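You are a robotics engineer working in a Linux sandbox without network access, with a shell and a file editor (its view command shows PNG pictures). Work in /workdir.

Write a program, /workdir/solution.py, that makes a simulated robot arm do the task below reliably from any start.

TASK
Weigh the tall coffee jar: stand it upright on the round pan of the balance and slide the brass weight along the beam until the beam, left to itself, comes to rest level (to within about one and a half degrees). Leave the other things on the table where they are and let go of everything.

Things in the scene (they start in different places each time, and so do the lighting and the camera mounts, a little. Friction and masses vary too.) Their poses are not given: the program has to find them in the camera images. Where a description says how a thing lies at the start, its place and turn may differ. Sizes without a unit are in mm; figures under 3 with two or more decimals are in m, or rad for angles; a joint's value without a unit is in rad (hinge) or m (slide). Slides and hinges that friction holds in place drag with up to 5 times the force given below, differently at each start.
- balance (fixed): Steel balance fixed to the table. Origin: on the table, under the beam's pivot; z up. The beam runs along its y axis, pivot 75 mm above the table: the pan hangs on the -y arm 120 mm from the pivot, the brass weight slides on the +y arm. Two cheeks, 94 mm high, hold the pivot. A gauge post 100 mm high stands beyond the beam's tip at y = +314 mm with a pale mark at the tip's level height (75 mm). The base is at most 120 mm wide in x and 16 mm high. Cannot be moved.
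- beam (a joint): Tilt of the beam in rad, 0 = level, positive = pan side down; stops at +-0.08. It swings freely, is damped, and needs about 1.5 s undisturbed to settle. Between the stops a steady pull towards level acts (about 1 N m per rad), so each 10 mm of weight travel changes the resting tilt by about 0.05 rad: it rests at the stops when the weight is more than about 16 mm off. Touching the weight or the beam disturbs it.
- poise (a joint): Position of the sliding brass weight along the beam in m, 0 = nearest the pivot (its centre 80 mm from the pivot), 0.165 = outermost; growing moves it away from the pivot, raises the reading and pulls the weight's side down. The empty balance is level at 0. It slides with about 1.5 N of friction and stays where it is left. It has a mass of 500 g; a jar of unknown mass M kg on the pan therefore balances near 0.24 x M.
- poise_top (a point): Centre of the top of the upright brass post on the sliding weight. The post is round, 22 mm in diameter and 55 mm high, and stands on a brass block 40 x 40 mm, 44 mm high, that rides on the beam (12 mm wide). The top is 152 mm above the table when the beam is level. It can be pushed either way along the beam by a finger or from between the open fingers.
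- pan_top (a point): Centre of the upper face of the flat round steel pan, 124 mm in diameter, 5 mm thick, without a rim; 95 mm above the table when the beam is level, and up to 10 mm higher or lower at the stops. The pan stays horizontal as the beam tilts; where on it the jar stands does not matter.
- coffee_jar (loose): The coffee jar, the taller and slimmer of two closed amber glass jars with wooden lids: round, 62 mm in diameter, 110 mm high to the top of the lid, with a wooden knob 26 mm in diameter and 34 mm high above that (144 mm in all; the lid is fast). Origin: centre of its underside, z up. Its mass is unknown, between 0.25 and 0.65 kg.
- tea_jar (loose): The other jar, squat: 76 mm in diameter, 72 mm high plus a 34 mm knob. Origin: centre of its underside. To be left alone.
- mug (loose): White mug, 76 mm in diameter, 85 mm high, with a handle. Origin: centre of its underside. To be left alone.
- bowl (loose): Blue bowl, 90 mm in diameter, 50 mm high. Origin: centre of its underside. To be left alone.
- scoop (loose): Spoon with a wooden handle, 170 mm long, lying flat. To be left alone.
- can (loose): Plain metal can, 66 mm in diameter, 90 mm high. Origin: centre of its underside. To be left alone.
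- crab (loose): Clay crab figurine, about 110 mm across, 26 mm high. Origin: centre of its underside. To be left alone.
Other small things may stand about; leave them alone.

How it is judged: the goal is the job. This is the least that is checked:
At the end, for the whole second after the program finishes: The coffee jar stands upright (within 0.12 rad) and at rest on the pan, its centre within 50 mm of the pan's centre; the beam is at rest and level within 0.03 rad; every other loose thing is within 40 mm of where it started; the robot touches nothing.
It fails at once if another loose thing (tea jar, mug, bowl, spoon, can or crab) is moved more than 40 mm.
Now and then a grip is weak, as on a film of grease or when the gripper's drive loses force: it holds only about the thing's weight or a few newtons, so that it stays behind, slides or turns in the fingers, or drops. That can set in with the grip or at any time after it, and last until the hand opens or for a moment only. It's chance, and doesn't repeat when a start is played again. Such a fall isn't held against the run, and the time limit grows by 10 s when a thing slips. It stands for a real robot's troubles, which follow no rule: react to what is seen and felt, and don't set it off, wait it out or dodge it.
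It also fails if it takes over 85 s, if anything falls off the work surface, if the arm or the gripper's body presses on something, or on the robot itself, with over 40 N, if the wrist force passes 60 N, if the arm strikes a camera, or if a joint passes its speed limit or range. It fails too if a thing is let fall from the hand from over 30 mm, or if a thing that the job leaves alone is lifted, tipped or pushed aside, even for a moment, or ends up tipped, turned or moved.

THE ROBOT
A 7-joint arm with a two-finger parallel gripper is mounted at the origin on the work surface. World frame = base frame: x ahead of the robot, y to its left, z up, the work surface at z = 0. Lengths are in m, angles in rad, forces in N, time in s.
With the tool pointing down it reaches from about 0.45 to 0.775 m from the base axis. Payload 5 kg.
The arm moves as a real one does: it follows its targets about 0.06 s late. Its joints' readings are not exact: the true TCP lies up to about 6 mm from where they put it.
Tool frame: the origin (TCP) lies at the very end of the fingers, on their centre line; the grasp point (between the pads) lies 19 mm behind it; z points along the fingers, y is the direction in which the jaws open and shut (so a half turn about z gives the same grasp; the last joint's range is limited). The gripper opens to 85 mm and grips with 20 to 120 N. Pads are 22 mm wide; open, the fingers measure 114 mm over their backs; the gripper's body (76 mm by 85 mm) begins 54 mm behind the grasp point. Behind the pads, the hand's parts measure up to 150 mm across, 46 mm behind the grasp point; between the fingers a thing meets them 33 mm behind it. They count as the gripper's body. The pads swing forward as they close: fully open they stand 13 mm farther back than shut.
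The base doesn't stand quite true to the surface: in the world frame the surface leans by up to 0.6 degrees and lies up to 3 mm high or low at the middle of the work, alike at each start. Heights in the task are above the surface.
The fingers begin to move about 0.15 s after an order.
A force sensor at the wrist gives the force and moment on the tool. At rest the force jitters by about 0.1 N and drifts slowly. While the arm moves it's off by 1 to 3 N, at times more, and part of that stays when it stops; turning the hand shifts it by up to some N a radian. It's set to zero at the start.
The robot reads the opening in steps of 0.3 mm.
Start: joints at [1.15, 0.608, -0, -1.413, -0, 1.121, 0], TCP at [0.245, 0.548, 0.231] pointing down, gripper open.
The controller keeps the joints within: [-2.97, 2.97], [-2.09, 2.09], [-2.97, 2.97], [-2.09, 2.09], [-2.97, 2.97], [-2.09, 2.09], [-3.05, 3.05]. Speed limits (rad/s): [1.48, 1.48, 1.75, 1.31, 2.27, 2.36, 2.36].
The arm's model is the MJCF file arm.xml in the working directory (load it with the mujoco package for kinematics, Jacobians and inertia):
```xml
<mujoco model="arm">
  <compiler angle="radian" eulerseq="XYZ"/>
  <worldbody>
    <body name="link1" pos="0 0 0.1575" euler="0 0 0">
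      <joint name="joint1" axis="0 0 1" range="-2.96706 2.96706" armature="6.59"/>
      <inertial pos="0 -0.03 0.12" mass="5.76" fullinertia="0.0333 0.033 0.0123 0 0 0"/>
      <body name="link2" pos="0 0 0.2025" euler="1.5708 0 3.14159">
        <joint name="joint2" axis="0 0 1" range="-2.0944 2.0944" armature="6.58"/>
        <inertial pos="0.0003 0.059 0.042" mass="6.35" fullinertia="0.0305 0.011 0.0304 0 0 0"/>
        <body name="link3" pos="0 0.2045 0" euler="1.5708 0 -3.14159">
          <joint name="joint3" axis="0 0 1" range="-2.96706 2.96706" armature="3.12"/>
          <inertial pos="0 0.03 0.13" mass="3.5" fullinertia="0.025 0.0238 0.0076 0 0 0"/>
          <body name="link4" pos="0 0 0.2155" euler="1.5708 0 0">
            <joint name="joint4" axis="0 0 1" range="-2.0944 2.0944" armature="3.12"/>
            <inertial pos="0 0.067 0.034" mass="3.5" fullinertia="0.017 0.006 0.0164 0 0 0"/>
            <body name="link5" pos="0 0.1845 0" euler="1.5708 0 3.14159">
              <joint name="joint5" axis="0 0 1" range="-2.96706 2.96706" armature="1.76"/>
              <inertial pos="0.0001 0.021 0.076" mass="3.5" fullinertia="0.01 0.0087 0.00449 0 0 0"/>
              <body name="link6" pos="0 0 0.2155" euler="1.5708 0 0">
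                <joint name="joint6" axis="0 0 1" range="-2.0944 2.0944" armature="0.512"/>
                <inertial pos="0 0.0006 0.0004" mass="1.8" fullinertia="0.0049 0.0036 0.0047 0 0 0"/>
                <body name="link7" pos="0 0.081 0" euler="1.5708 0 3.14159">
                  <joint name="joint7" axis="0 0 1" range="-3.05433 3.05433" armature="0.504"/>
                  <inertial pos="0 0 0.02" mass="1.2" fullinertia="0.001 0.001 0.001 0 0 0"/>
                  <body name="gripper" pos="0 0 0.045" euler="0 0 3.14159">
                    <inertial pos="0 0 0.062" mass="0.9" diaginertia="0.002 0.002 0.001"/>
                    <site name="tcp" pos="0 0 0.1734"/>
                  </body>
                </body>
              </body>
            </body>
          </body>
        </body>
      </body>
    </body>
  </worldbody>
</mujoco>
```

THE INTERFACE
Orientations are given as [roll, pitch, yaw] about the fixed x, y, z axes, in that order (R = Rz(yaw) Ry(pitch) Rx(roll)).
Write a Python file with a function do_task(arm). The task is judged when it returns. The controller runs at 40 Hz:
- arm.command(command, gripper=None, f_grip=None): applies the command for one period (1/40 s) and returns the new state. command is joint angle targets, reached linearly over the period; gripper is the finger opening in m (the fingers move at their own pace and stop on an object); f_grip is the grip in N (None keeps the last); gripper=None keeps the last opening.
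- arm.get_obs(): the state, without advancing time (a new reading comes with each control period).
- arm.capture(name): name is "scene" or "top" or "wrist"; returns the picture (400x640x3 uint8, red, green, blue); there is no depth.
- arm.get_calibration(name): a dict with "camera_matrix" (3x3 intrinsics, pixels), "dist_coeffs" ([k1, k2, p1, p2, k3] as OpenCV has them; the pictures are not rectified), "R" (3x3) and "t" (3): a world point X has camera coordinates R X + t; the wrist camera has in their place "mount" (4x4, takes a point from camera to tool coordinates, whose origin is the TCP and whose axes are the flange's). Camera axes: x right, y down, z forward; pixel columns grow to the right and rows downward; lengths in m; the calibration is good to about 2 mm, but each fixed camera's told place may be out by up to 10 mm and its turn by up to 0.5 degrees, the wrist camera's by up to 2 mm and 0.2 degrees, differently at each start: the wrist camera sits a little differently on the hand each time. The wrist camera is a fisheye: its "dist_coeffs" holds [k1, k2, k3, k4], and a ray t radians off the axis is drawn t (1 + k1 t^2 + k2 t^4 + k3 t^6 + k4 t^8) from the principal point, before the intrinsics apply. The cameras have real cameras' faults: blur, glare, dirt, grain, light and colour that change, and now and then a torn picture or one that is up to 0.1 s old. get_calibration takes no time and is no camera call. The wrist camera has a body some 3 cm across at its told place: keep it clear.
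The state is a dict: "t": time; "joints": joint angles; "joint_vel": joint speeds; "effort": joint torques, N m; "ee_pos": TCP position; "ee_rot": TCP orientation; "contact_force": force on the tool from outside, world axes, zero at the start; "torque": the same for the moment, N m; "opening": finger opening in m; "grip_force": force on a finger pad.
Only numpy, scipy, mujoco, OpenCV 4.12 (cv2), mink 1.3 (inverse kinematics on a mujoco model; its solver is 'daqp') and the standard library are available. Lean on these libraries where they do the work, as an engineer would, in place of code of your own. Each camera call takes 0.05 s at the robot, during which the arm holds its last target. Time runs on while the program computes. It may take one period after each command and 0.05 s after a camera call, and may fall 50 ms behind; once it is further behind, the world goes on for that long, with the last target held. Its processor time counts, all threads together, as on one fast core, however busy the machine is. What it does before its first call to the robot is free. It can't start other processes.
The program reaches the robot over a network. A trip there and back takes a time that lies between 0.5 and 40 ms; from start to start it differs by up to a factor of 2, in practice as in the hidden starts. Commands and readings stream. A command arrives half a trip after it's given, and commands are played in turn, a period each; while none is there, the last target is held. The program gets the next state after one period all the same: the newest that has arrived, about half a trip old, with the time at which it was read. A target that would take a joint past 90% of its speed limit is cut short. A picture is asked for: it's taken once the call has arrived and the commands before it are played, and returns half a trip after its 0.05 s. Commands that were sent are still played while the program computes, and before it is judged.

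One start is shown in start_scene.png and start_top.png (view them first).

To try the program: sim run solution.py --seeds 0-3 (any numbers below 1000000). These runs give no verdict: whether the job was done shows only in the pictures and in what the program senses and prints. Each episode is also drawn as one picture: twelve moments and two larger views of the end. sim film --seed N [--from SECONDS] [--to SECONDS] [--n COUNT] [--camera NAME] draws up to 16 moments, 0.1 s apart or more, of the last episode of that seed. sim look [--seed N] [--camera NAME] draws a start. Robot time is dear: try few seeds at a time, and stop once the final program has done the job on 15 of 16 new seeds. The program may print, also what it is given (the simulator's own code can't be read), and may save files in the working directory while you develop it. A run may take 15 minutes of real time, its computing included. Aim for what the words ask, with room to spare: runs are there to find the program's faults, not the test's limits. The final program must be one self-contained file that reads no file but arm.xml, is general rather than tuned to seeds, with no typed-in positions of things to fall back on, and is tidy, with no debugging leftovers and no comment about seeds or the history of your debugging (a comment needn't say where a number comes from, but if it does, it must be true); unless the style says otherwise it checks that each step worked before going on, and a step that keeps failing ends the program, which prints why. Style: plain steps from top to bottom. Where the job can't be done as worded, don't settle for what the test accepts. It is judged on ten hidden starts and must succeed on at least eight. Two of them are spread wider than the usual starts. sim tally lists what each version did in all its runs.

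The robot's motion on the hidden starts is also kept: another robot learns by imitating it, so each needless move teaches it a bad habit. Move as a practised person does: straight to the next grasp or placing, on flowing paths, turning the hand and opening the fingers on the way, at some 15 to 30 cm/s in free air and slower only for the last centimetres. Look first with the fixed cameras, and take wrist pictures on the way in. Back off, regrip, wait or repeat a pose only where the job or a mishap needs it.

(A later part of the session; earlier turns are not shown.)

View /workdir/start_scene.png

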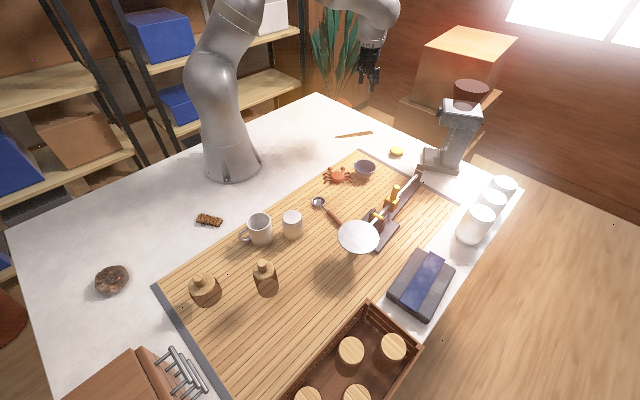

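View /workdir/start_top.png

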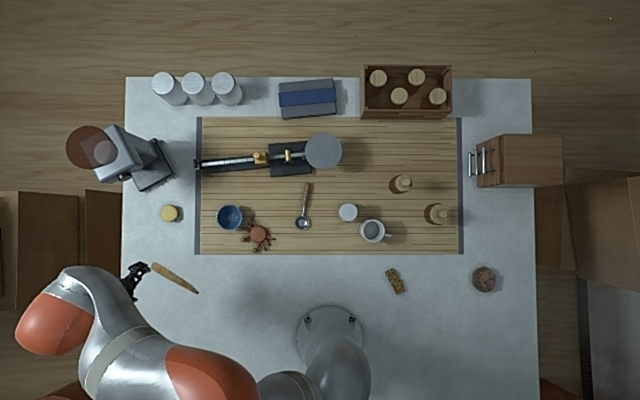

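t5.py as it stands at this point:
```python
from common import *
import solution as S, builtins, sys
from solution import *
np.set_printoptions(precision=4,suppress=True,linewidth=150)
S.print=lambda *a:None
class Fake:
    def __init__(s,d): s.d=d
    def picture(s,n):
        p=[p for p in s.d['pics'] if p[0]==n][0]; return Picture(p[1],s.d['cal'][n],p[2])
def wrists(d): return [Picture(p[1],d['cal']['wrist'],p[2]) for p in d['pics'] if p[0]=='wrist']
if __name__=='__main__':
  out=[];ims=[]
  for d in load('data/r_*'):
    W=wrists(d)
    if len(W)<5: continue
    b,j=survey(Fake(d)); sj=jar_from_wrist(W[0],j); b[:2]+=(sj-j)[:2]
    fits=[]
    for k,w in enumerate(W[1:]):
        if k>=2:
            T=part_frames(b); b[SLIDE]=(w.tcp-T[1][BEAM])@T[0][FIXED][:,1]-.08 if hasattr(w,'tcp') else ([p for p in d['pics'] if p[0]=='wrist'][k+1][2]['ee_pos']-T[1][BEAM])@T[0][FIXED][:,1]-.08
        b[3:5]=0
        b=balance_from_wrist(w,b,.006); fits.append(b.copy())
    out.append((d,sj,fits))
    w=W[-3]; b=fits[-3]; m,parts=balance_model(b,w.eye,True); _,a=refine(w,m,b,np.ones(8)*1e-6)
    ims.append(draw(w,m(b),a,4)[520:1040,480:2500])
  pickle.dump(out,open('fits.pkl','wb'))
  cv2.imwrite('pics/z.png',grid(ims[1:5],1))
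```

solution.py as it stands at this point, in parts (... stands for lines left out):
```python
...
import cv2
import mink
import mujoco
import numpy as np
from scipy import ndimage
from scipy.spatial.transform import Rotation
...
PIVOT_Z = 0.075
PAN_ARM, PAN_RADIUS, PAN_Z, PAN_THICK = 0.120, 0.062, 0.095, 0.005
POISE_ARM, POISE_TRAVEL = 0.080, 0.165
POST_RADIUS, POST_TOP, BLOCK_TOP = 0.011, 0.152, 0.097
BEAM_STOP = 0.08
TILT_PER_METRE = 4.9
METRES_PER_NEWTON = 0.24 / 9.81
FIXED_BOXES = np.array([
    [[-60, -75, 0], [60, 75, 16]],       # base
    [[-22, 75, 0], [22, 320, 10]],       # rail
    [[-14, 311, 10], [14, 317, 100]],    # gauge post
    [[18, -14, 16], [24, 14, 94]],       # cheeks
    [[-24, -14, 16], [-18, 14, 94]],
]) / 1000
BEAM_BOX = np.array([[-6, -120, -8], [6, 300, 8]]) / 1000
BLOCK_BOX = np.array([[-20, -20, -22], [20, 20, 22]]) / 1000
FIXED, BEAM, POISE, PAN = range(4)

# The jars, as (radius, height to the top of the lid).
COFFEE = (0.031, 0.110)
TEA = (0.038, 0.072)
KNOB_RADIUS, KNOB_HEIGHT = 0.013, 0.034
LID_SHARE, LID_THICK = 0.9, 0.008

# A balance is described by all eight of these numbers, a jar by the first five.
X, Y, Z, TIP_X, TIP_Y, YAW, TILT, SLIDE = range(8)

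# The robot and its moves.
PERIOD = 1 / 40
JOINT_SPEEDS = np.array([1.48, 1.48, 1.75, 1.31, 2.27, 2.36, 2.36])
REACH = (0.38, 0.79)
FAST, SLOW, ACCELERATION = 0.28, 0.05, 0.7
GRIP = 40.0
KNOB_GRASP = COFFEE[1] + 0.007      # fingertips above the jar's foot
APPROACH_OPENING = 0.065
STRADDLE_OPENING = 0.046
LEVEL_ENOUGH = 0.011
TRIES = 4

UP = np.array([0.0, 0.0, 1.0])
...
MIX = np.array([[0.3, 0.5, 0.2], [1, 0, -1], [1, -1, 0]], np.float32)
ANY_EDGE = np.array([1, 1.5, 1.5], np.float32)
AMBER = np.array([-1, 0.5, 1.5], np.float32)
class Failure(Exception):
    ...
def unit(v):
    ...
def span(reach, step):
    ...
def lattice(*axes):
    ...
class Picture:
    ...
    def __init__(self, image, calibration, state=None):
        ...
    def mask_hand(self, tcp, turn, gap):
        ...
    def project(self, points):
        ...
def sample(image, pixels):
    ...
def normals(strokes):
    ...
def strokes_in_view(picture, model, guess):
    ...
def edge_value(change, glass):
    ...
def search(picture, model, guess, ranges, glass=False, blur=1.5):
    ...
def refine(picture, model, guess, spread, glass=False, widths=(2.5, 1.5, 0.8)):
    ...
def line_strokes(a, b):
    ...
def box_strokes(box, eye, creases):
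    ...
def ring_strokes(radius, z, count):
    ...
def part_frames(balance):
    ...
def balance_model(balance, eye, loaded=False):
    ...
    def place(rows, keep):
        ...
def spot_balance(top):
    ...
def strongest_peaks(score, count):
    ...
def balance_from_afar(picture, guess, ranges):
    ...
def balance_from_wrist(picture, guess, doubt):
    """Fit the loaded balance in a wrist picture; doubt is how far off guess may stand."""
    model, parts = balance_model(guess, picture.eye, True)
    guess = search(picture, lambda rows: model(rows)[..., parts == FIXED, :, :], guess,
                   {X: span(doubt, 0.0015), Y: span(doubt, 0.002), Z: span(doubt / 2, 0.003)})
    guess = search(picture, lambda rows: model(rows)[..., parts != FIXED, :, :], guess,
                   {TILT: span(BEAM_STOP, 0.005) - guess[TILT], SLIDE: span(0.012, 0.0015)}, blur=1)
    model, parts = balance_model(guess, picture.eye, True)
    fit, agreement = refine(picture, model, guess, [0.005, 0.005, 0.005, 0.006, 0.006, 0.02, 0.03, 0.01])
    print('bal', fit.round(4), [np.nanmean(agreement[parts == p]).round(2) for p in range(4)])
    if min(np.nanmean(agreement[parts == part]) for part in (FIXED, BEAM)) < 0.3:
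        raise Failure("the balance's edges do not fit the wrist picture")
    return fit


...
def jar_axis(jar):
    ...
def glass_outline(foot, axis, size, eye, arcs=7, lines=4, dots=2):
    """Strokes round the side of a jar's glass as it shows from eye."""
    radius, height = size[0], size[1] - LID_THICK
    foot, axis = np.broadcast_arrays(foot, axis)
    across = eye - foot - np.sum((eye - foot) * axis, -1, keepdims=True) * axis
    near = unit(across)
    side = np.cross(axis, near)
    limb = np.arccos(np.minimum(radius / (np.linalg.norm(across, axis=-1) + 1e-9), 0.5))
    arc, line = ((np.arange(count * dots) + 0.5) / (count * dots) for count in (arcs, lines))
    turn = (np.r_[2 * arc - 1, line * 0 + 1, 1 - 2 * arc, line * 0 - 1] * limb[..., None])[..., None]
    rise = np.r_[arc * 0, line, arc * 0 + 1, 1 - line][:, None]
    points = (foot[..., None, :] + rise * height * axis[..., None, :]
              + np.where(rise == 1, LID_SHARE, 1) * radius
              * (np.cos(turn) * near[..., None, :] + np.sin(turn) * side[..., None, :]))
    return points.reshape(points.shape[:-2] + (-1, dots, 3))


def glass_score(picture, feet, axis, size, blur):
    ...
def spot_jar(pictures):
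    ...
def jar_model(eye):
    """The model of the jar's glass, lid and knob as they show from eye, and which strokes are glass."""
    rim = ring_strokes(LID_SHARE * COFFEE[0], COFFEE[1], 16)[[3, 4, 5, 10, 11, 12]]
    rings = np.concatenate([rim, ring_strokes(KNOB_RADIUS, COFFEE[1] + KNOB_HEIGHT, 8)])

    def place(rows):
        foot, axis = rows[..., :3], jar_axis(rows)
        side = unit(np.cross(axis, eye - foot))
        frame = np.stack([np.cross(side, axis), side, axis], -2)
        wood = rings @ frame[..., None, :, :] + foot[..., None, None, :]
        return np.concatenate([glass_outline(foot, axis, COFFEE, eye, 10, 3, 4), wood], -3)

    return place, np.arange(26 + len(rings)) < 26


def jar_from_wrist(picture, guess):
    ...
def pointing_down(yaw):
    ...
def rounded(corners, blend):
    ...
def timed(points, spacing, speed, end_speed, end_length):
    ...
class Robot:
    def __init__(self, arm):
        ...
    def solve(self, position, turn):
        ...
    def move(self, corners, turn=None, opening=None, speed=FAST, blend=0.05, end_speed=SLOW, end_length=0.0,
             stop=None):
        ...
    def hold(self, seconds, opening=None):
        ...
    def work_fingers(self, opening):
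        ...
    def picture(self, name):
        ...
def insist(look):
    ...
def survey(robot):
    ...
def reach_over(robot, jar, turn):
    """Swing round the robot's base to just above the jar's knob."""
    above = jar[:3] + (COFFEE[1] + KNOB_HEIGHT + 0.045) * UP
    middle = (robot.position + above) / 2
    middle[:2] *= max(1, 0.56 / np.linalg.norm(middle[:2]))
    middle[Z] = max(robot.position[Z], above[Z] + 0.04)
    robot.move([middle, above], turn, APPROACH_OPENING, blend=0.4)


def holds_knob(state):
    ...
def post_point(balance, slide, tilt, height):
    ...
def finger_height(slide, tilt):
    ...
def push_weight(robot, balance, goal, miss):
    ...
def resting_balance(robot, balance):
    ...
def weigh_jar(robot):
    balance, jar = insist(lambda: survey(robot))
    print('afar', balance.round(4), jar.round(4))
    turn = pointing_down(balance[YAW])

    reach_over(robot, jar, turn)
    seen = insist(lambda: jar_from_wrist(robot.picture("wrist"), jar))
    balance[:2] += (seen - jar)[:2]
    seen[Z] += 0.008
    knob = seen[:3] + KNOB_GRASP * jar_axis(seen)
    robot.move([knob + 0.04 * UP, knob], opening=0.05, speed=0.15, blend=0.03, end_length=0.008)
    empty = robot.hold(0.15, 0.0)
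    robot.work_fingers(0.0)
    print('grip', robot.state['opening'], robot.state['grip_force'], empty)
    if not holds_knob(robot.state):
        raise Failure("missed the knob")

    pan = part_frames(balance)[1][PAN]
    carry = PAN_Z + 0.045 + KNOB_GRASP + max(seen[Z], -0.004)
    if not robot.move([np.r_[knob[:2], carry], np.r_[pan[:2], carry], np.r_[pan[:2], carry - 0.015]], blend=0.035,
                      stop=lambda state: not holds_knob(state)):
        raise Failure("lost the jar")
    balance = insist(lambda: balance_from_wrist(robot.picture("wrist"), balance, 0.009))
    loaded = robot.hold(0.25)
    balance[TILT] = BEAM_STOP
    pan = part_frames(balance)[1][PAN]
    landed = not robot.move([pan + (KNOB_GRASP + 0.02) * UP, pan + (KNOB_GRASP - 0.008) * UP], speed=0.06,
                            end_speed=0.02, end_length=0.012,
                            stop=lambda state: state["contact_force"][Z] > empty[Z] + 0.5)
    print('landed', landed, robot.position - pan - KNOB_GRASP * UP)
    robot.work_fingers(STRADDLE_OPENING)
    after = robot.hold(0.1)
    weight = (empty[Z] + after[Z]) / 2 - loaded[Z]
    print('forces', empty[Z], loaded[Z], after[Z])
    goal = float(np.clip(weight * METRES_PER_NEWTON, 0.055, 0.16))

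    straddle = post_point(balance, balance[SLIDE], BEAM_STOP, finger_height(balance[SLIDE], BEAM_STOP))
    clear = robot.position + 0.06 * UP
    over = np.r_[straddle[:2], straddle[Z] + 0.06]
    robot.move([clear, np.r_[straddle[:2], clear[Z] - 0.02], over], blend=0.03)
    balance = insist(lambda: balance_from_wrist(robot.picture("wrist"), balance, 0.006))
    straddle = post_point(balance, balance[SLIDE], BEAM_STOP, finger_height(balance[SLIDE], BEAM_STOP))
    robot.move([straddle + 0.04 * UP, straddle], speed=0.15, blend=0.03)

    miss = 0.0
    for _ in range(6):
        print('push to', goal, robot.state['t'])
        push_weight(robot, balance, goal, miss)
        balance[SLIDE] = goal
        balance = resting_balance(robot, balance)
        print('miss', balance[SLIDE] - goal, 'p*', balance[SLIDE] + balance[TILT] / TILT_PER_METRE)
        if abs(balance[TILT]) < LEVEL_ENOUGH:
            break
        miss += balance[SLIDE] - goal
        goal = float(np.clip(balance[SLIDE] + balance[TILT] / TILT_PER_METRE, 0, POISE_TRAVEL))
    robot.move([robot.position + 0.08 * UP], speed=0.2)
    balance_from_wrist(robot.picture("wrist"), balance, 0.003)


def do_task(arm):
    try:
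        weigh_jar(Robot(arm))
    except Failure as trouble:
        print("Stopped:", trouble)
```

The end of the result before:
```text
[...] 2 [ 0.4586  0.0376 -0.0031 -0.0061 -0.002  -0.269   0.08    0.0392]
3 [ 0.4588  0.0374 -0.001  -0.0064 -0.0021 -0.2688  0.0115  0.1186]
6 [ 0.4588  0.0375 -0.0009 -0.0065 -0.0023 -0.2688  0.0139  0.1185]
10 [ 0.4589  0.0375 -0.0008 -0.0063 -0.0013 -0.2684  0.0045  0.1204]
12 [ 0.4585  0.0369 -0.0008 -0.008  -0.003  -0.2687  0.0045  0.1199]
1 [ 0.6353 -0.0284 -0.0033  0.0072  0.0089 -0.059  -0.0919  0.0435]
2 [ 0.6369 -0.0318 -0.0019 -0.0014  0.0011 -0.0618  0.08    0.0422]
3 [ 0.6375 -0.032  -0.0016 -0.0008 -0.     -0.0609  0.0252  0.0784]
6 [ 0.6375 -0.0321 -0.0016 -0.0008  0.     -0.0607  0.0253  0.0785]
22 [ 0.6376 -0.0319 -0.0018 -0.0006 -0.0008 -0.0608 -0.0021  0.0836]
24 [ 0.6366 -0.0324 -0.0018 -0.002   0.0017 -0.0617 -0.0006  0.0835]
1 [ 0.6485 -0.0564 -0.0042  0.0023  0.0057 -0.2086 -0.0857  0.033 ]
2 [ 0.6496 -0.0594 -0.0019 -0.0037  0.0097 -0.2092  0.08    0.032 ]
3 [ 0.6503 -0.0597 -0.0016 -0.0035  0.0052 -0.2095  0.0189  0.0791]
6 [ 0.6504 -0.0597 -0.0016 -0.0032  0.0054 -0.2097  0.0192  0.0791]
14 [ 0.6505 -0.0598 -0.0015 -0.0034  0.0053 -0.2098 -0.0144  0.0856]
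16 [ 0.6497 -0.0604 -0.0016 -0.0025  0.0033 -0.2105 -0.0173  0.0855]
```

```bash
cd /workdir; python - <<'E'
s=open('solution.py').read()
a=s.index("FIXED_BOXES = "); b=s.index("FIXED, BEAM, POISE, PAN =")
s=s[:a]+'''FIXED_BOXES = np.array([
    [[-59.2, -74, 1], [59.2, 74, 15]],          # base
    [[-22, 74, 0], [22, 320, 12]],              # rail
    [[-13.7, 311.2, 12], [13.7, 317, 99.7]],    # gauge post
    [[19, -14.2, 15], [25, 14.2, 93.7]],        # cheeks
    [[-25, -14.2, 15], [-19, 14.2, 93.7]],
]) / 1000
BEAM_BOX = np.array([[-5, -120, -8.2], [5, 300, 8.2]]) / 1000
BLOCK_BOX = np.array([[-19.3, -19.3, -22], [19.3, 19.3, 22]]) / 1000
'''+s[b:]
open('solution.py','w').write(s)
E
cat > t6.py <<'E'
from t5 import *
F=pickle.load(open('fits.pkl','rb'))
for sc in (.99,.995,1,1.005,1.01):
  rows=[];A=[]
  for d,sj,fits in F:
    W=wrists(d); r=[]
    for k in (1,2,len(W)-2,len(W)-1):
        w=W[k]; w.matrix[0,0]*=sc; w.matrix[1,1]*=sc; b=fits[k-1].copy()
        for _ in range(2):
          b[3:5]=0; m,p=balance_model(b,w.eye,True); b,a=refine(w,m,b,[.01,.01,.01,.006,.006,.03,.05,.01])
        r.append(b); A.append(np.nanmean(a))
    r=np.array(r); r[:,[0,1,2,3,4,5]]-=r[-1,:6]; r[2:,6:]-=r[-1,6:]; rows.append(r)
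  print(sc,np.mean(A)); print(np.mean(rows,0)[:3]); print(np.std(rows,0)[:3,6])
E
python t6.py
```

```text
0.99 0.7712129761135402
[[-0.0012  0.0042 -0.0028  0.0052  0.0042 -0.0003 -0.0779  0.0356]
 [ 0.      0.001  -0.0017  0.0019  0.0017  0.0001  0.0763  0.0347]
 [-0.0001 -0.      0.0001  0.0002 -0.0001 -0.     -0.0003 -0.    ]]
[0.0056 0.0028 0.0012]
0.995 0.771750064963759
[[-0.0012  0.0041 -0.0026  0.0049  0.0039  0.0014 -0.0823  0.0356]
 [ 0.      0.0009 -0.0017  0.0016  0.0014  0.0005  0.0761  0.0348]
 [-0.0001  0.      0.      0.0002  0.0002  0.0001 -0.0004 -0.    ]]
[0.0059 0.0029 0.001 ]
1 0.7728042609615214
[[-0.0011  0.004  -0.0025  0.0043  0.0038  0.0032 -0.0873  0.0359]
 [ 0.0001  0.0008 -0.0015  0.001   0.0013  0.0006  0.0765  0.0348]
 [-0.     -0.      0.0001  0.0003 -0.      0.0001 -0.0001  0.    ]]
[0.004  0.0038 0.0008]
1.005 0.773635730604004
[[-0.0012  0.0038 -0.0024  0.0019  0.0037  0.0049 -0.0895  0.0361]
 [ 0.0001  0.0007 -0.0013  0.0008  0.0015  0.0008  0.0764  0.0349]
 [-0.     -0.0001  0.0001  0.0001  0.0002  0.0001 -0.0007 -0.    ]]
[0.0032 0.0035 0.0005]
1.01 0.774583391917816
[[-0.0012  0.0037 -0.0026 -0.0006  0.0036  0.0064 -0.0917  0.0365]
 [ 0.0001  0.0006 -0.0012  0.0002  0.0013  0.0012  0.0758  0.0349]
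 [-0.     -0.      0.0001  0.0002  0.0001  0.     -0.0003  0.    ]]
[0.003  0.0038 0.0005]
```

```bash
cd /workdir; cat > t7.py <<'E'
from t5 import *
F=pickle.load(open('fits.pkl','rb'))
ims=[]
def jm(eye):
    def place(rows):
        out=[]
        for r in rows.reshape(-1,rows.shape[-1]):
            R,S.LID_SHARE,S.LID_THICK,S.KNOB_RADIUS,S.KNOB_HEIGHT,H=r[5],r[6]/r[5],r[7],r[8],r[9],r[10]
            S.COFFEE=(R,H); out.append(jar_model(eye)[0](r[:5]))
        return np.array(out).reshape(rows.shape[:-1]+out[0].shape)
    return place
gl=jar_model(np.ones(3))[1]
for d,sj,fits in F:
    W=wrists(d); b=fits[-1]; T=part_frames(b)
    n=T[0][FIXED][:,2]; zt=b[2]-n[:2]@(sj[:2]-b[:2])
    for w,g in ((W[0],np.r_[sj[:2],zt,b[3:5]*0]),(W[2],np.r_[part_frames(fits[1])[1][PAN],0,0]),(W[-1],np.r_[T[1][PAN],0,0])):
        m=jm(w.eye); g=np.r_[g,.031,.0279,.008,.013,.034,.11]
        g=search(w,m,g,{X:span(.006,.001),Y:span(.006,.001)},gl,1)
        x,a=refine(w,m,g,[.01,.01,1e-4,.003,.003,.002,.002,.003,.002,.002,.001],gl)
        print((x*1000).round(1),np.nanmean(a).round(2))
        u=w.project(x[:3]+[0,0,.08])*4
        ims.append(cv2.getRectSubPix(draw(w,m(x),a,4),(560,400),(float(u[0]),float(u[1]))))
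cv2.imwrite('pics/z.png',grid(ims[:12],3))
E
python t5.py; python t7.py
```

View /workdir/pics/z.png

```text
[ 611.2 -355.6   -0.8   -0.8    1.7   30.3   27.3    5.6   11.7   32.5  109.5] 0.79
[ 517.2 -160.8   82.2    0.1    0.7   30.6   26.6    9.6   13.2   33.3  109.4] 0.75
[ 516.5 -162.5   93.7    0.1    0.5   30.6   27.5    9.3   12.9   33.6  109.7] 0.73
[ 520.2 -291.5   -2.3   -1.2    1.9   30.2   27.4    7.5   12.1   33.1  109.6] 0.76
[ 571.2 -142.3   81.8    0.4    1.4   30.7   27.6    9.    12.9   32.8  109.3] 0.78
[ 571.3 -143.1   92.3    0.1    0.8   30.7   27.1    9.5   13.5   33.2  109.2] 0.78
[ 583.8 -281.     1.2   -1.7    2.    29.7   26.9    6.1   12.    32.   109.4] 0.76
[427.5 -77.8  83.2   0.4   1.3  30.6  27.5   9.1  12.6  33.4 109.1] 0.76
[427.1 -79.9  94.6   0.1   0.7  30.6  27.6   9.1  12.7  33.7 109.3] 0.71
[ 480.4 -158.5   -0.8   -1.3    1.9   30.1   27.2    7.1   11.5   32.   109.4] 0.8
[ 631.6 -152.3   83.7    0.2    1.4   30.9   27.4    9.3   12.7   33.9  109.5] 0.77
[ 631.9 -152.6   94.1    0.3    1.8   30.7   27.7    8.8   12.7   33.4  109.3] 0.77
[ 397.9 -118.2   -0.4   -1.     2.2   30.2   27.7    5.7   12.7   31.5  109.4] 0.75
[ 626.7 -176.8   83.9    0.2    1.4   30.6   27.7    8.7   12.7   33.   109.2] 0.79
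[ 626.2 -178.2   95.8    0.1    1.3   30.9   27.9    8.5   13.2   33.3  109. ] 0.75
```

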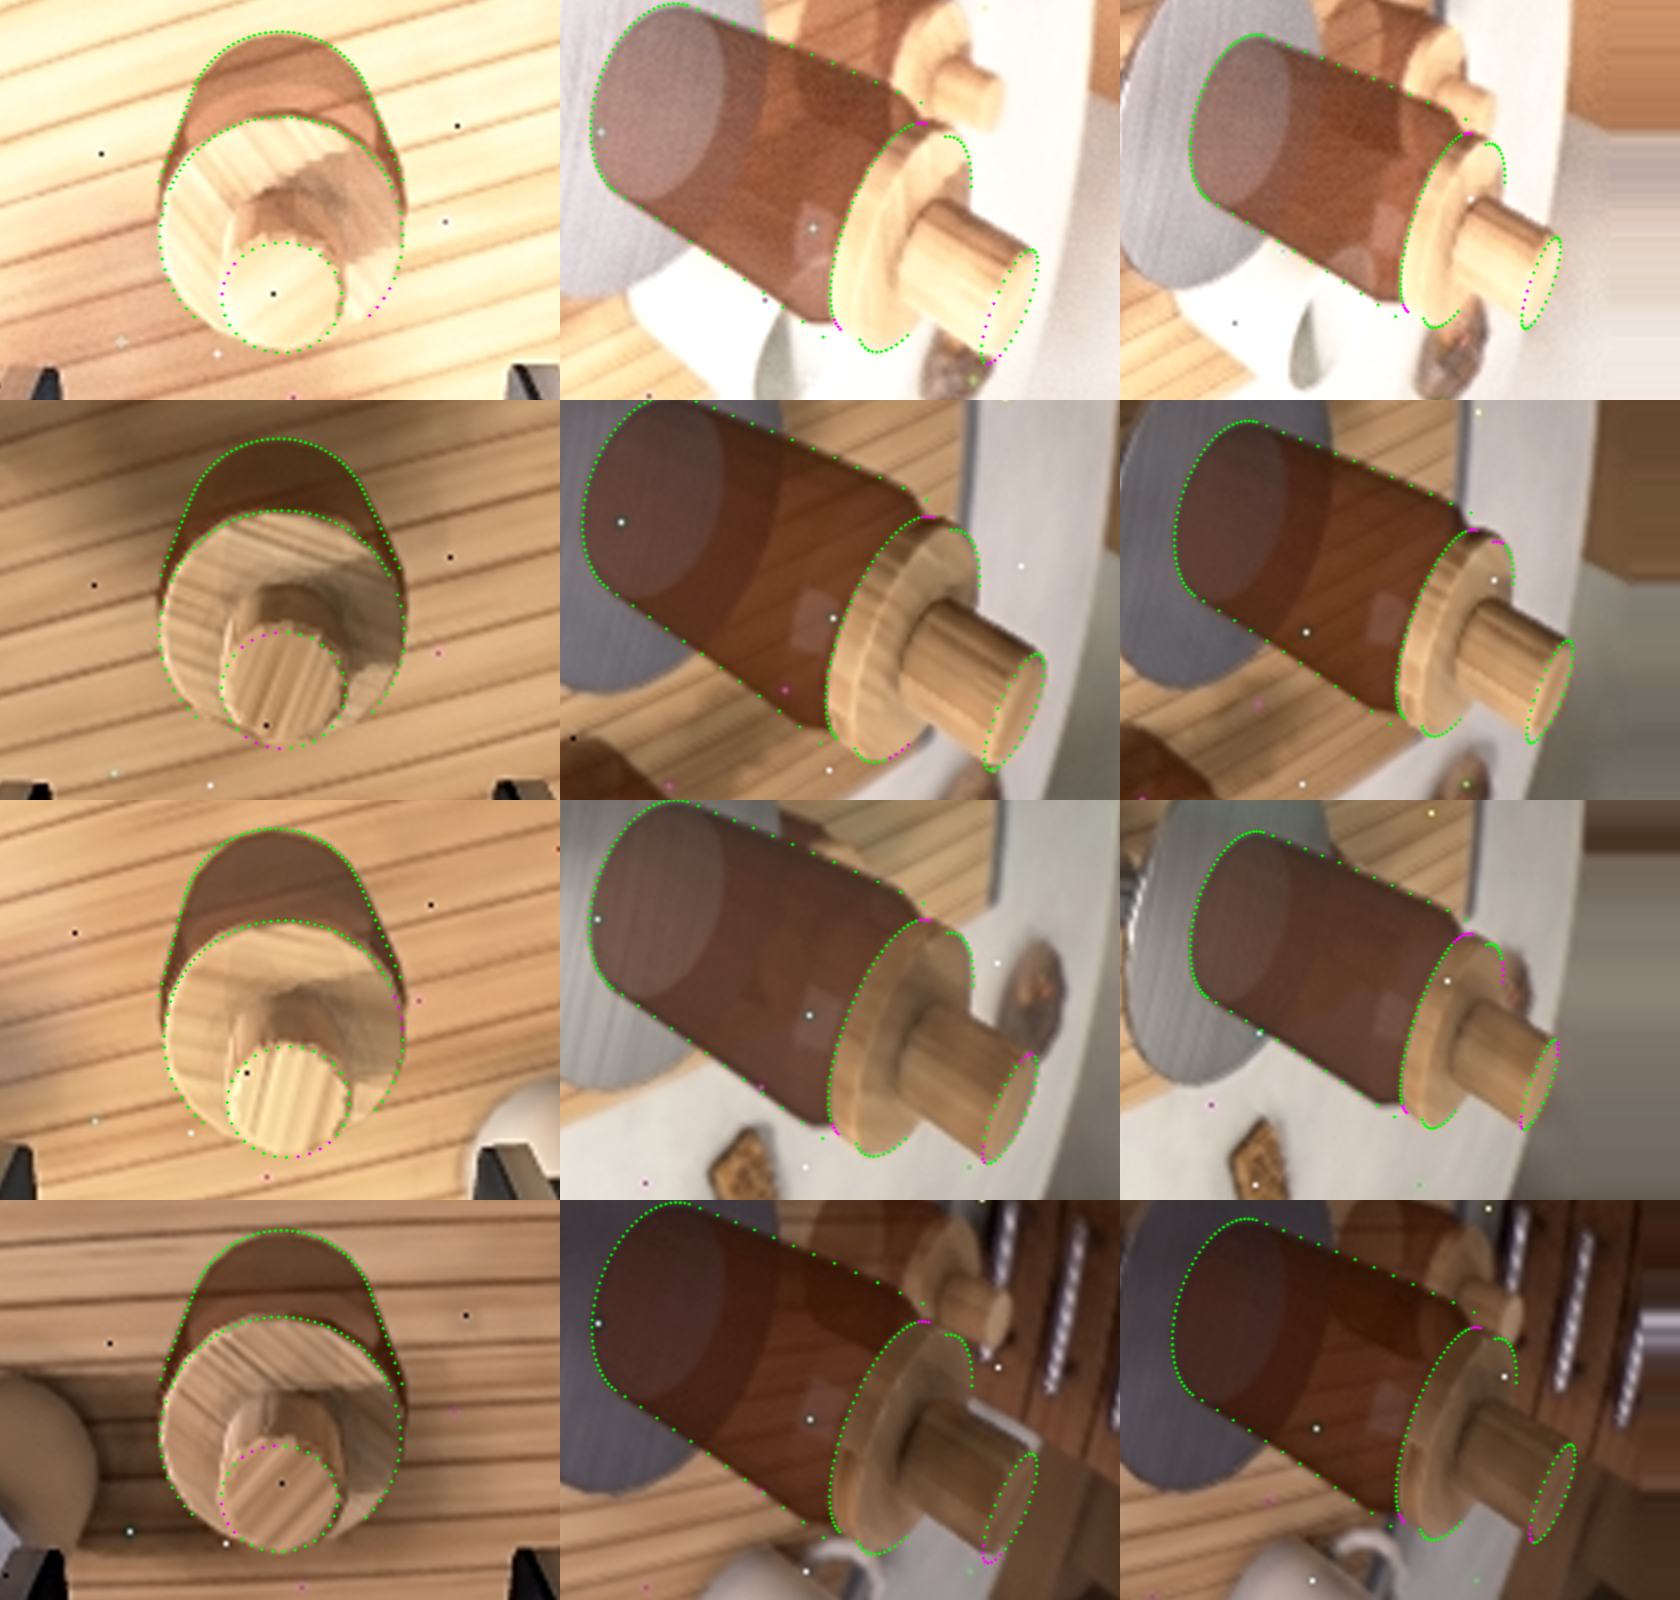

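```bash
cd /workdir; python - <<'E'
s=open('solution.py').read()
a=s.index("# The jars, as"); b=s.index("# A balance is described")
s=s[:a]+'''# The jars as they show in pictures: (radius, height to the top of the lid).
COFFEE = (0.0302, 0.1095)
TEA = (0.037, 0.072)
KNOB_RADIUS, KNOB_TOP = 0.0123, 0.142
LID_SHARE, LID_THICK = 0.905, 0.007

'''+s[b:]
s=s.replace("ring_strokes(KNOB_RADIUS, COFFEE[1] + KNOB_HEIGHT, 8)","ring_strokes(KNOB_RADIUS, KNOB_TOP, 8)")
s=s.replace("(COFFEE[1] + KNOB_HEIGHT + 0.045)","(KNOB_TOP + 0.045)")
s=s.replace("rise = np.r_[arc * 0, line, arc * 0 + 1, 1 - line][:, None]","rise = np.r_[arc * 0, 0.9 * line, arc * 0 + 1, 0.9 * (1 - line)][:, None]")
s=s.replace("    seen[Z] += 0.008\n","")
s=s.replace("KNOB_GRASP = COFFEE[1] + 0.007      #","KNOB_GRASP = 0.118                  #")
s=s.replace("    fit, agreement = refine(picture, model, guess, [0.005, 0.005, 0.005, 0.006, 0.006, 0.02, 0.03, 0.01])","    guess[TIP_X:TIP_Y + 1] = 0\n    fit, agreement = refine(picture, model, guess, [0.005, 0.005, 0.005, 0.006, 0.006, 0.02, 0.03, 0.01])")
open('solution.py','w').write(s)
s=s.replace("    print('bal', ","    0 and print('bal', ")
a=s.index("    miss = 0.0\n"); b=s.index("def do_task")
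s=s[:a]+'''    g0=goal
    for dp in (-.024,-.016,-.008,0,.008,.016,.024,.016,.008,0,-.008,-.016,-.024):
        goal=g0+dp
        way = np.sign(goal - balance[SLIDE]); along = part_frames(balance)[0][FIXED][:, 1]
        tilt=balance[TILT]; height = finger_height(goal, tilt); play = robot.state["opening"] / 2 - POST_RADIUS
        touch = height + (0.033 if way * tilt > 0 else 0.0)
        end = post_point(balance, goal, tilt, touch) + (way * play) * along + (height - touch) * UP
        robot.move([np.r_[(robot.position+way*.006*along)[:2],end[2]],end], speed=0.12, end_speed=0.025, end_length=0.012)
        f=robot.hold(0.1); balance[SLIDE]=goal
        c=balance_from_wrist(robot.picture("wrist"), balance, 0.003)
        robot.move([post_point(balance, goal, 0.0, height)], speed=0.1)
        tr=[]
        for k in range(7):
            balance=balance_from_wrist(robot.picture("wrist"), balance, 0.003); tr.append(balance[TILT]); robot.hold(.1)
        print('way',way,'goal %.4f tilt0 %.3f | contact tilt %.3f dp %.1f F %.1f | rest dp %.1f p %.4f tilt'%(goal,tilt,c[TILT],(c[SLIDE]-goal)*1e3,f@along,(balance[SLIDE]-goal)*1e3,balance[SLIDE]),np.round(tr,3),'p* %.4f'%(balance[SLIDE]+balance[TILT]/4.9))
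'''+s[b:]
open('sweep.py','w').write(s+open('wrap_tail.py').read().replace('data/r_','data/s_'))
E
python - <<'E'
from t5 import *
for d in load('data/r_*'):
    b,j=survey(Fake(d)); print(jar_from_wrist(wrists(d)[0],j))
E
sim run sweep.py --seeds 1-3
```

```text
[ 0.6108 -0.3556 -0.0026 -0.0022  0.001 ]
[ 0.5646 -0.2391 -0.0044 -0.0034  0.0017]
[ 0.52   -0.2915 -0.0036 -0.0026  0.0029]
[ 0.5823 -0.2808 -0.003  -0.0031  0.0016]
[ 0.4797 -0.1585 -0.004  -0.0039  0.0024]
[ 0.5553 -0.2629  0.0008 -0.0008  0.0011]
[ 0.3974 -0.1181 -0.0039 -0.003   0.0027]
seed 1: stopped at 44.78 s: the program stopped with an error, or used up its computing time (44.78 s, 0.29 s of it while the program computed)
  peaks (forces smoothed over 0.04 s; joint_speed as a share of its limit): {'wrist_N': 5.79, 'joint_speed': 0.51}
  printed:
    Traceback (most recent call last):
      File "/workdir/sweep.py", line 701, in do_task
        _pk.dump(dict(log=L.log,pics=L.pics,cal=L.cal),open(name,'wb'))
        ~~~~~~~~^^^^^^^^^^^^^^^^^^^^^^^^^^^^^^^^^^^^^^^^^^^^^^^^^^^^^^^
    OSError: [Errno 27] File too large
    data/s_1799220861_3581.pkl
    jar [0.8  0.47 0.42 0.43 0.34 0.37 0.39 0.33] [ 0.38 -0.28  0.19  0.05  0.03  0.04 -0.01  0.03]
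    afar [ 0.574   0.0445 -0.      0.      0.     -0.0166 -0.08    0.0222] [ 0.46  -0.131  0.     0.     0.   ]
    jarw [ 0.4524 -0.1385 -0.0048 -0.0004  0.005 ] 0.87 0.75
    grip 0.024984 39.18079912662506 [-0.22377851 -0.06488964 -0.02205157]
    landed True [-0.00013149 -0.00011789  0.01256063]
    forces -0.022051574286421297 -3.1622445804213375 0.16240449264141962
    way 1.0 goal 0.0551 tilt0 0.075 | contact tilt 0.061 dp 0.8 F -4.2 | rest dp 0.6 p 0.0557 tilt [0.076 0.076 0.075 0.076 0.075 0.076 0.077] p* 0.0713
    way 1.0 goal 0.0631 tilt0 0.077 | contact tilt 0.072 dp 2.2 F -4.1 | rest dp 1.9 p 0.0650 tilt [0.076 0.076 0.075 0.075 0.076 0.076 0.076] p* 0.0805
    way 1.0 goal 0.0711 tilt0 0.076 | contact tilt 0.070 dp 1.8 F -4.1 | rest dp 1.5 p 0.0726 tilt [0.064 0.054 0.05  0.05  0.049 0.049 0.05 ] p* 0.0828
    way 1.0 goal 0.0791 tilt0 0.050 | contact tilt 0.040 dp 1.7 F -4.1 | rest dp 1.0 p 0.0801 tilt [0.026 0.015 0.012 0.011 0.011 0.012 0.012] p* 0.0825
    way 1.0 goal 0.0871 tilt0 0.012 | contact tilt 0.006 dp 1.5 F -3.9 | rest dp 1.2 p 0.0883 tilt [-0.019 -0.029 -0.032 -0.032 -0.031 -0.032 -0.031] p* 0.0819
    way 1.0 goal 0.0951 tilt0 -0.031 | contact tilt -0.030 dp 1.4 F -3.7 | rest dp 1.3 p 0.0964 tilt [-0.059 -0.071 -0.074 -0.074 -0.073 -0.073 -0.072] p* 0.0816
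    way 1.0 goal 0.1031 tilt0 -0.072 | contact tilt -0.070 dp 1.6 F -3.7 | rest dp 1.1 p 0.1041 tilt [-0.084 -0.083 -0.082 -0.083 -0.084 -0.083 -0.083] p* 0.0872
    way -1.0 goal 0.0951 tilt0 -0.083 | contact tilt -0.084 dp 3.4 F 4.4 | rest dp 3.8 p 0.0988 tilt [-0.081 -0.082 -0.083 -0.082 -0.083 -0.083 -0.083] p* 0.0820
    way -1.0 goal 0.0871 tilt0 -0.083 | contact tilt -0.085 dp 3.0 F 4.5 | rest dp 3.4 p 0.0905 tilt [-0.06  -0.047 -0.042 -0.041 -0.042 -0.042 -0.042] p* 0.0818
    way -1.0 goal 0.0791 tilt0 -0.042 | contact tilt -0.043 dp 2.0 F 4.2 | rest dp 2.6 p 0.0817 tilt [-0.018 -0.001  0.004  0.006  0.005  0.005  0.004] p* 0.0825
    way -1.0 goal 0.0711 tilt0 0.004 | contact tilt 0.006 dp 2.1 F 4.2 | rest dp 2.6 p 0.0737 tilt [0.033 0.044 0.046 0.047 0.046 0.048 0.047] p* 0.0832
    way -1.0 goal 0.0631 tilt0 0.047 | contact tilt 0.050 dp 2.9 F 3.5 | rest dp 2.9 p 0.0660 tilt [0.071 0.076 0.075 0.077 0.075 0.075 0.077] p* 0.0816
    way -1.0 goal 0.0551 tilt0 0.077 | contact tilt 0.080 dp 3.0 F 3.7 | rest dp 3.1 p 0.0582 tilt [0.076 0.076 0.076 0.075 0.076 0.076 0.076] p* 0.0738
seed 2: stopped at 47.12 s: the program stopped with an error, or used up its computing time (47.12 s, 0.27 s of it while the program computed)
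  peaks (forces smoothed over 0.04 s; joint_speed as a share of its limit): {'wrist_N': 12.56, 'joint_speed': 0.65}
  printed:
    Traceback (most recent call last):
      File "/workdir/sweep.py", line 701, in do_task
        _pk.dump(dict(log=L.log,pics=L.pics,cal=L.cal),open(name,'wb'))
        ~~~~~~~~^^^^^^^^^^^^^^^^^^^^^^^^^^^^^^^^^^^^^^^^^^^^^^^^^^^^^^^
    OSError: [Errno 27] File too large
    data/s_1799220861_5657.pkl
    jar [0.91 0.65 0.53 0.48 0.43 0.41 0.38 0.47] [ 0.45  0.11  0.05 -0.29  0.13  0.09  0.11  0.16]
    afar [ 0.4691  0.0463 -0.     -0.      0.     -0.2604 -0.08    0.0392] [ 0.593 -0.275  0.     0.     0.   ]
    jarw [ 0.5823 -0.281  -0.003  -0.0027  0.0018] 0.81 0.7
    grip 0.024637 39.233354330062866 [-0.18032381 -0.21775109  0.03358946]
    landed True [ 0.00003185 -0.00003666  0.00049955]
    forces 0.03358946023422923 -4.953484854490146 0.158692312019382
    way 1.0 goal 0.0995 tilt0 0.077 | contact tilt 0.060 dp -1.3 F -3.9 | rest dp -1.2 p 0.0984 tilt [0.075 0.076 0.076 0.076 0.076 0.076 0.076] p* 0.1139
    way 1.0 goal 0.1075 tilt0 0.076 | contact tilt 0.074 dp 0.3 F -3.8 | rest dp -0.2 p 0.1073 tilt [0.073 0.071 0.07  0.07  0.07  0.071 0.071] p* 0.1218
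    way 1.0 goal 0.1155 tilt0 0.071 | contact tilt 0.066 dp 0.5 F -3.7 | rest dp 0.1 p 0.1157 tilt [0.053 0.043 0.03  0.029 0.029 0.029 0.03 ] p* 0.1219
    way 1.0 goal 0.1235 tilt0 0.030 | contact tilt 0.023 dp -0.2 F -3.5 | rest dp -0.6 p 0.1229 tilt [ 0.006 -0.004 -0.008 -0.008 -0.009 -0.008 -0.008] p* 0.1214
    way 1.0 goal 0.1315 tilt0 -0.008 | contact tilt -0.008 dp -0.1 F -3.7 | rest dp -0.7 p 0.1308 tilt [-0.036 -0.049 -0.055 -0.054 -0.054 -0.052 -0.052] p* 0.1203
    way 1.0 goal 0.1395 tilt0 -0.052 | contact tilt -0.046 dp 0.0 F -3.7 | rest dp -0.5 p 0.1390 tilt [-0.08  -0.083 -0.083 -0.084 -0.084 -0.084 -0.083] p* 0.1220
    way 1.0 goal 0.1475 tilt0 -0.083 | contact tilt -0.077 dp -0.0 F -3.3 | rest dp -0.4 p 0.1471 tilt [-0.085 -0.083 -0.085 -0.083 -0.083 -0.084 -0.083] p* 0.1301
    way -1.0 goal 0.1395 tilt0 -0.083 | contact tilt -0.083 dp 2.0 F 3.7 | rest dp 1.9 p 0.1414 tilt [-0.083 -0.085 -0.084 -0.084 -0.084 -0.084 -0.083] p* 0.1244
    way -1.0 goal 0.1315 tilt0 -0.083 | contact tilt -0.086 dp 1.9 F 3.9 | rest dp 2.0 p 0.1336 tilt [-0.071 -0.065 -0.064 -0.065 -0.065 -0.065 -0.067] p* 0.1199
    way -1.0 goal 0.1235 tilt0 -0.067 | contact tilt -0.068 dp 1.2 F 3.7 | rest dp 1.9 p 0.1254 tilt [-0.051 -0.031 -0.019 -0.018 -0.018 -0.021 -0.02 ] p* 0.1213
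    way -1.0 goal 0.1155 tilt0 -0.020 | contact tilt -0.023 dp 0.3 F 3.2 | rest dp 0.6 p 0.1162 tilt [0.005 0.024 0.03  0.029 0.029 0.027 0.028] p* 0.1219
    way -1.0 goal 0.1075 tilt0 0.028 | contact tilt 0.029 dp 0.6 F 2.9 | rest dp 1.1 p 0.1087 tilt [0.053 0.063 0.068 0.067 0.067 0.066 0.066] p* 0.1222
    way -1.0 goal 0.0995 tilt0 0.066 | contact tilt 0.070 dp 1.1 F 2.6 | rest dp 1.6 p 0.1011 tilt [0.075 0.075 0.076 0.076 0.076 0.075 0.076] p* 0.1166
seed 3: stopped at 45.50 s: the program stopped with an error, or used up its computing time (45.5 s, 0.28 s of it while the program computed)
  peaks (forces smoothed over 0.04 s; joint_speed as a share of its limit): {'wrist_N': 11.57, 'joint_speed': 0.66}
  printed:
    Traceback (most recent call last):
      File "/workdir/sweep.py", line 701, in do_task
        _pk.dump(dict(log=L.log,pics=L.pics,cal=L.cal),open(name,'wb'))
        ~~~~~~~~^^^^^^^^^^^^^^^^^^^^^^^^^^^^^^^^^^^^^^^^^^^^^^^^^^^^^^^
    OSError: [Errno 27] File too large
    data/s_1799220861_8832.pkl
    jar [0.79 0.56 0.55 0.51 0.42 0.42 0.44 0.36] [ 0.39  0.17  0.01  0.08  0.04  0.19 -0.33  0.08]
    afar [ 0.6435 -0.0317 -0.     -0.      0.     -0.0527 -0.0801  0.0422] [ 0.49  -0.161  0.     0.     0.   ]
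    jarw [ 0.4796 -0.1583 -0.0039 -0.0033  0.0021] 0.85 0.76
    grip 0.024984 39.12674367427826 [-0.15860411 -0.04104588 -0.33783384]
    landed True [-0.00002121 -0.00000046 -0.00286068]
    forces -0.3378338373197714 -3.610575804429647 -0.32890103305088914
    way 1.0 goal 0.0562 tilt0 0.080 | contact tilt 0.067 dp -0.2 F -6.7 | rest dp -0.5 p 0.0557 tilt [0.077 0.075 0.076 0.077 0.076 0.076 0.077] p* 0.0714
    way 1.0 goal 0.0642 tilt0 0.077 | contact tilt 0.070 dp -0.0 F -6.6 | rest dp -0.1 p 0.0640 tilt [0.076 0.077 0.076 0.076 0.077 0.076 0.076] p* 0.0796
    way 1.0 goal 0.0722 tilt0 0.076 | contact tilt 0.071 dp 0.1 F -6.4 | rest dp -0.4 p 0.0718 tilt [0.068 0.062 0.059 0.059 0.058 0.058 0.059] p* 0.0839
    way 1.0 goal 0.0802 tilt0 0.059 | contact tilt 0.049 dp -0.3 F -6.3 | rest dp -0.7 p 0.0794 tilt [0.036 0.025 0.021 0.02  0.02  0.021 0.02 ] p* 0.0835
    way 1.0 goal 0.0882 tilt0 0.020 | contact tilt 0.012 dp -0.1 F -6.2 | rest dp -0.8 p 0.0874 tilt [-0.006 -0.017 -0.021 -0.022 -0.021 -0.021 -0.021] p* 0.0831
    way 1.0 goal 0.0962 tilt0 -0.021 | contact tilt -0.019 dp 0.1 F -6.0 | rest dp -0.6 p 0.0956 tilt [-0.046 -0.06  -0.066 -0.065 -0.064 -0.064 -0.065] p* 0.0824
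    way 1.0 goal 0.1042 tilt0 -0.065 | contact tilt -0.059 dp 0.1 F -6.4 | rest dp -0.5 p 0.1036 tilt [-0.078 -0.078 -0.079 -0.078 -0.079 -0.079 -0.078] p* 0.0876
    way -1.0 goal 0.0962 tilt0 -0.078 | contact tilt -0.081 dp 1.5 F 6.5 | rest dp 2.0 p 0.0982 tilt [-0.075 -0.075 -0.075 -0.074 -0.075 -0.075 -0.075] p* 0.0829
    way -1.0 goal 0.0882 tilt0 -0.075 | contact tilt -0.081 dp 1.4 F 6.6 | rest dp 2.3 p 0.0905 tilt [-0.063 -0.05  -0.035 -0.033 -0.034 -0.034 -0.035] p* 0.0832
    way -1.0 goal 0.0802 tilt0 -0.035 | contact tilt -0.039 dp 0.8 F 6.3 | rest dp 1.3 p 0.0814 tilt [-0.012  0.003  0.01   0.01   0.011  0.009  0.01 ] p* 0.0835
    way -1.0 goal 0.0722 tilt0 0.010 | contact tilt 0.008 dp 1.0 F 5.9 | rest dp 1.4 p 0.0736 tilt [0.035 0.044 0.047 0.048 0.048 0.048 0.048] p* 0.0833
    way -1.0 goal 0.0642 tilt0 0.048 | contact tilt 0.055 dp 1.7 F 5.5 | rest dp 2.2 p 0.0664 tilt [0.071 0.075 0.075 0.075 0.076 0.075 0.075] p* 0.0817
    way -1.0 goal 0.0562 tilt0 0.075 | contact tilt 0.079 dp 1.8 F 5.7 | rest dp 2.1 p 0.0582 tilt [0.076 0.075 0.076 0.077 0.076 0.076 0.076] p* 0.0738
seed 1 drawn, picture: /workdir/pics/film_25_1.png
seed 2 drawn, picture: /workdir/pics/film_25_2.png
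seed 3 drawn, picture: /workdir/pics/film_25_3.png
3 run
```

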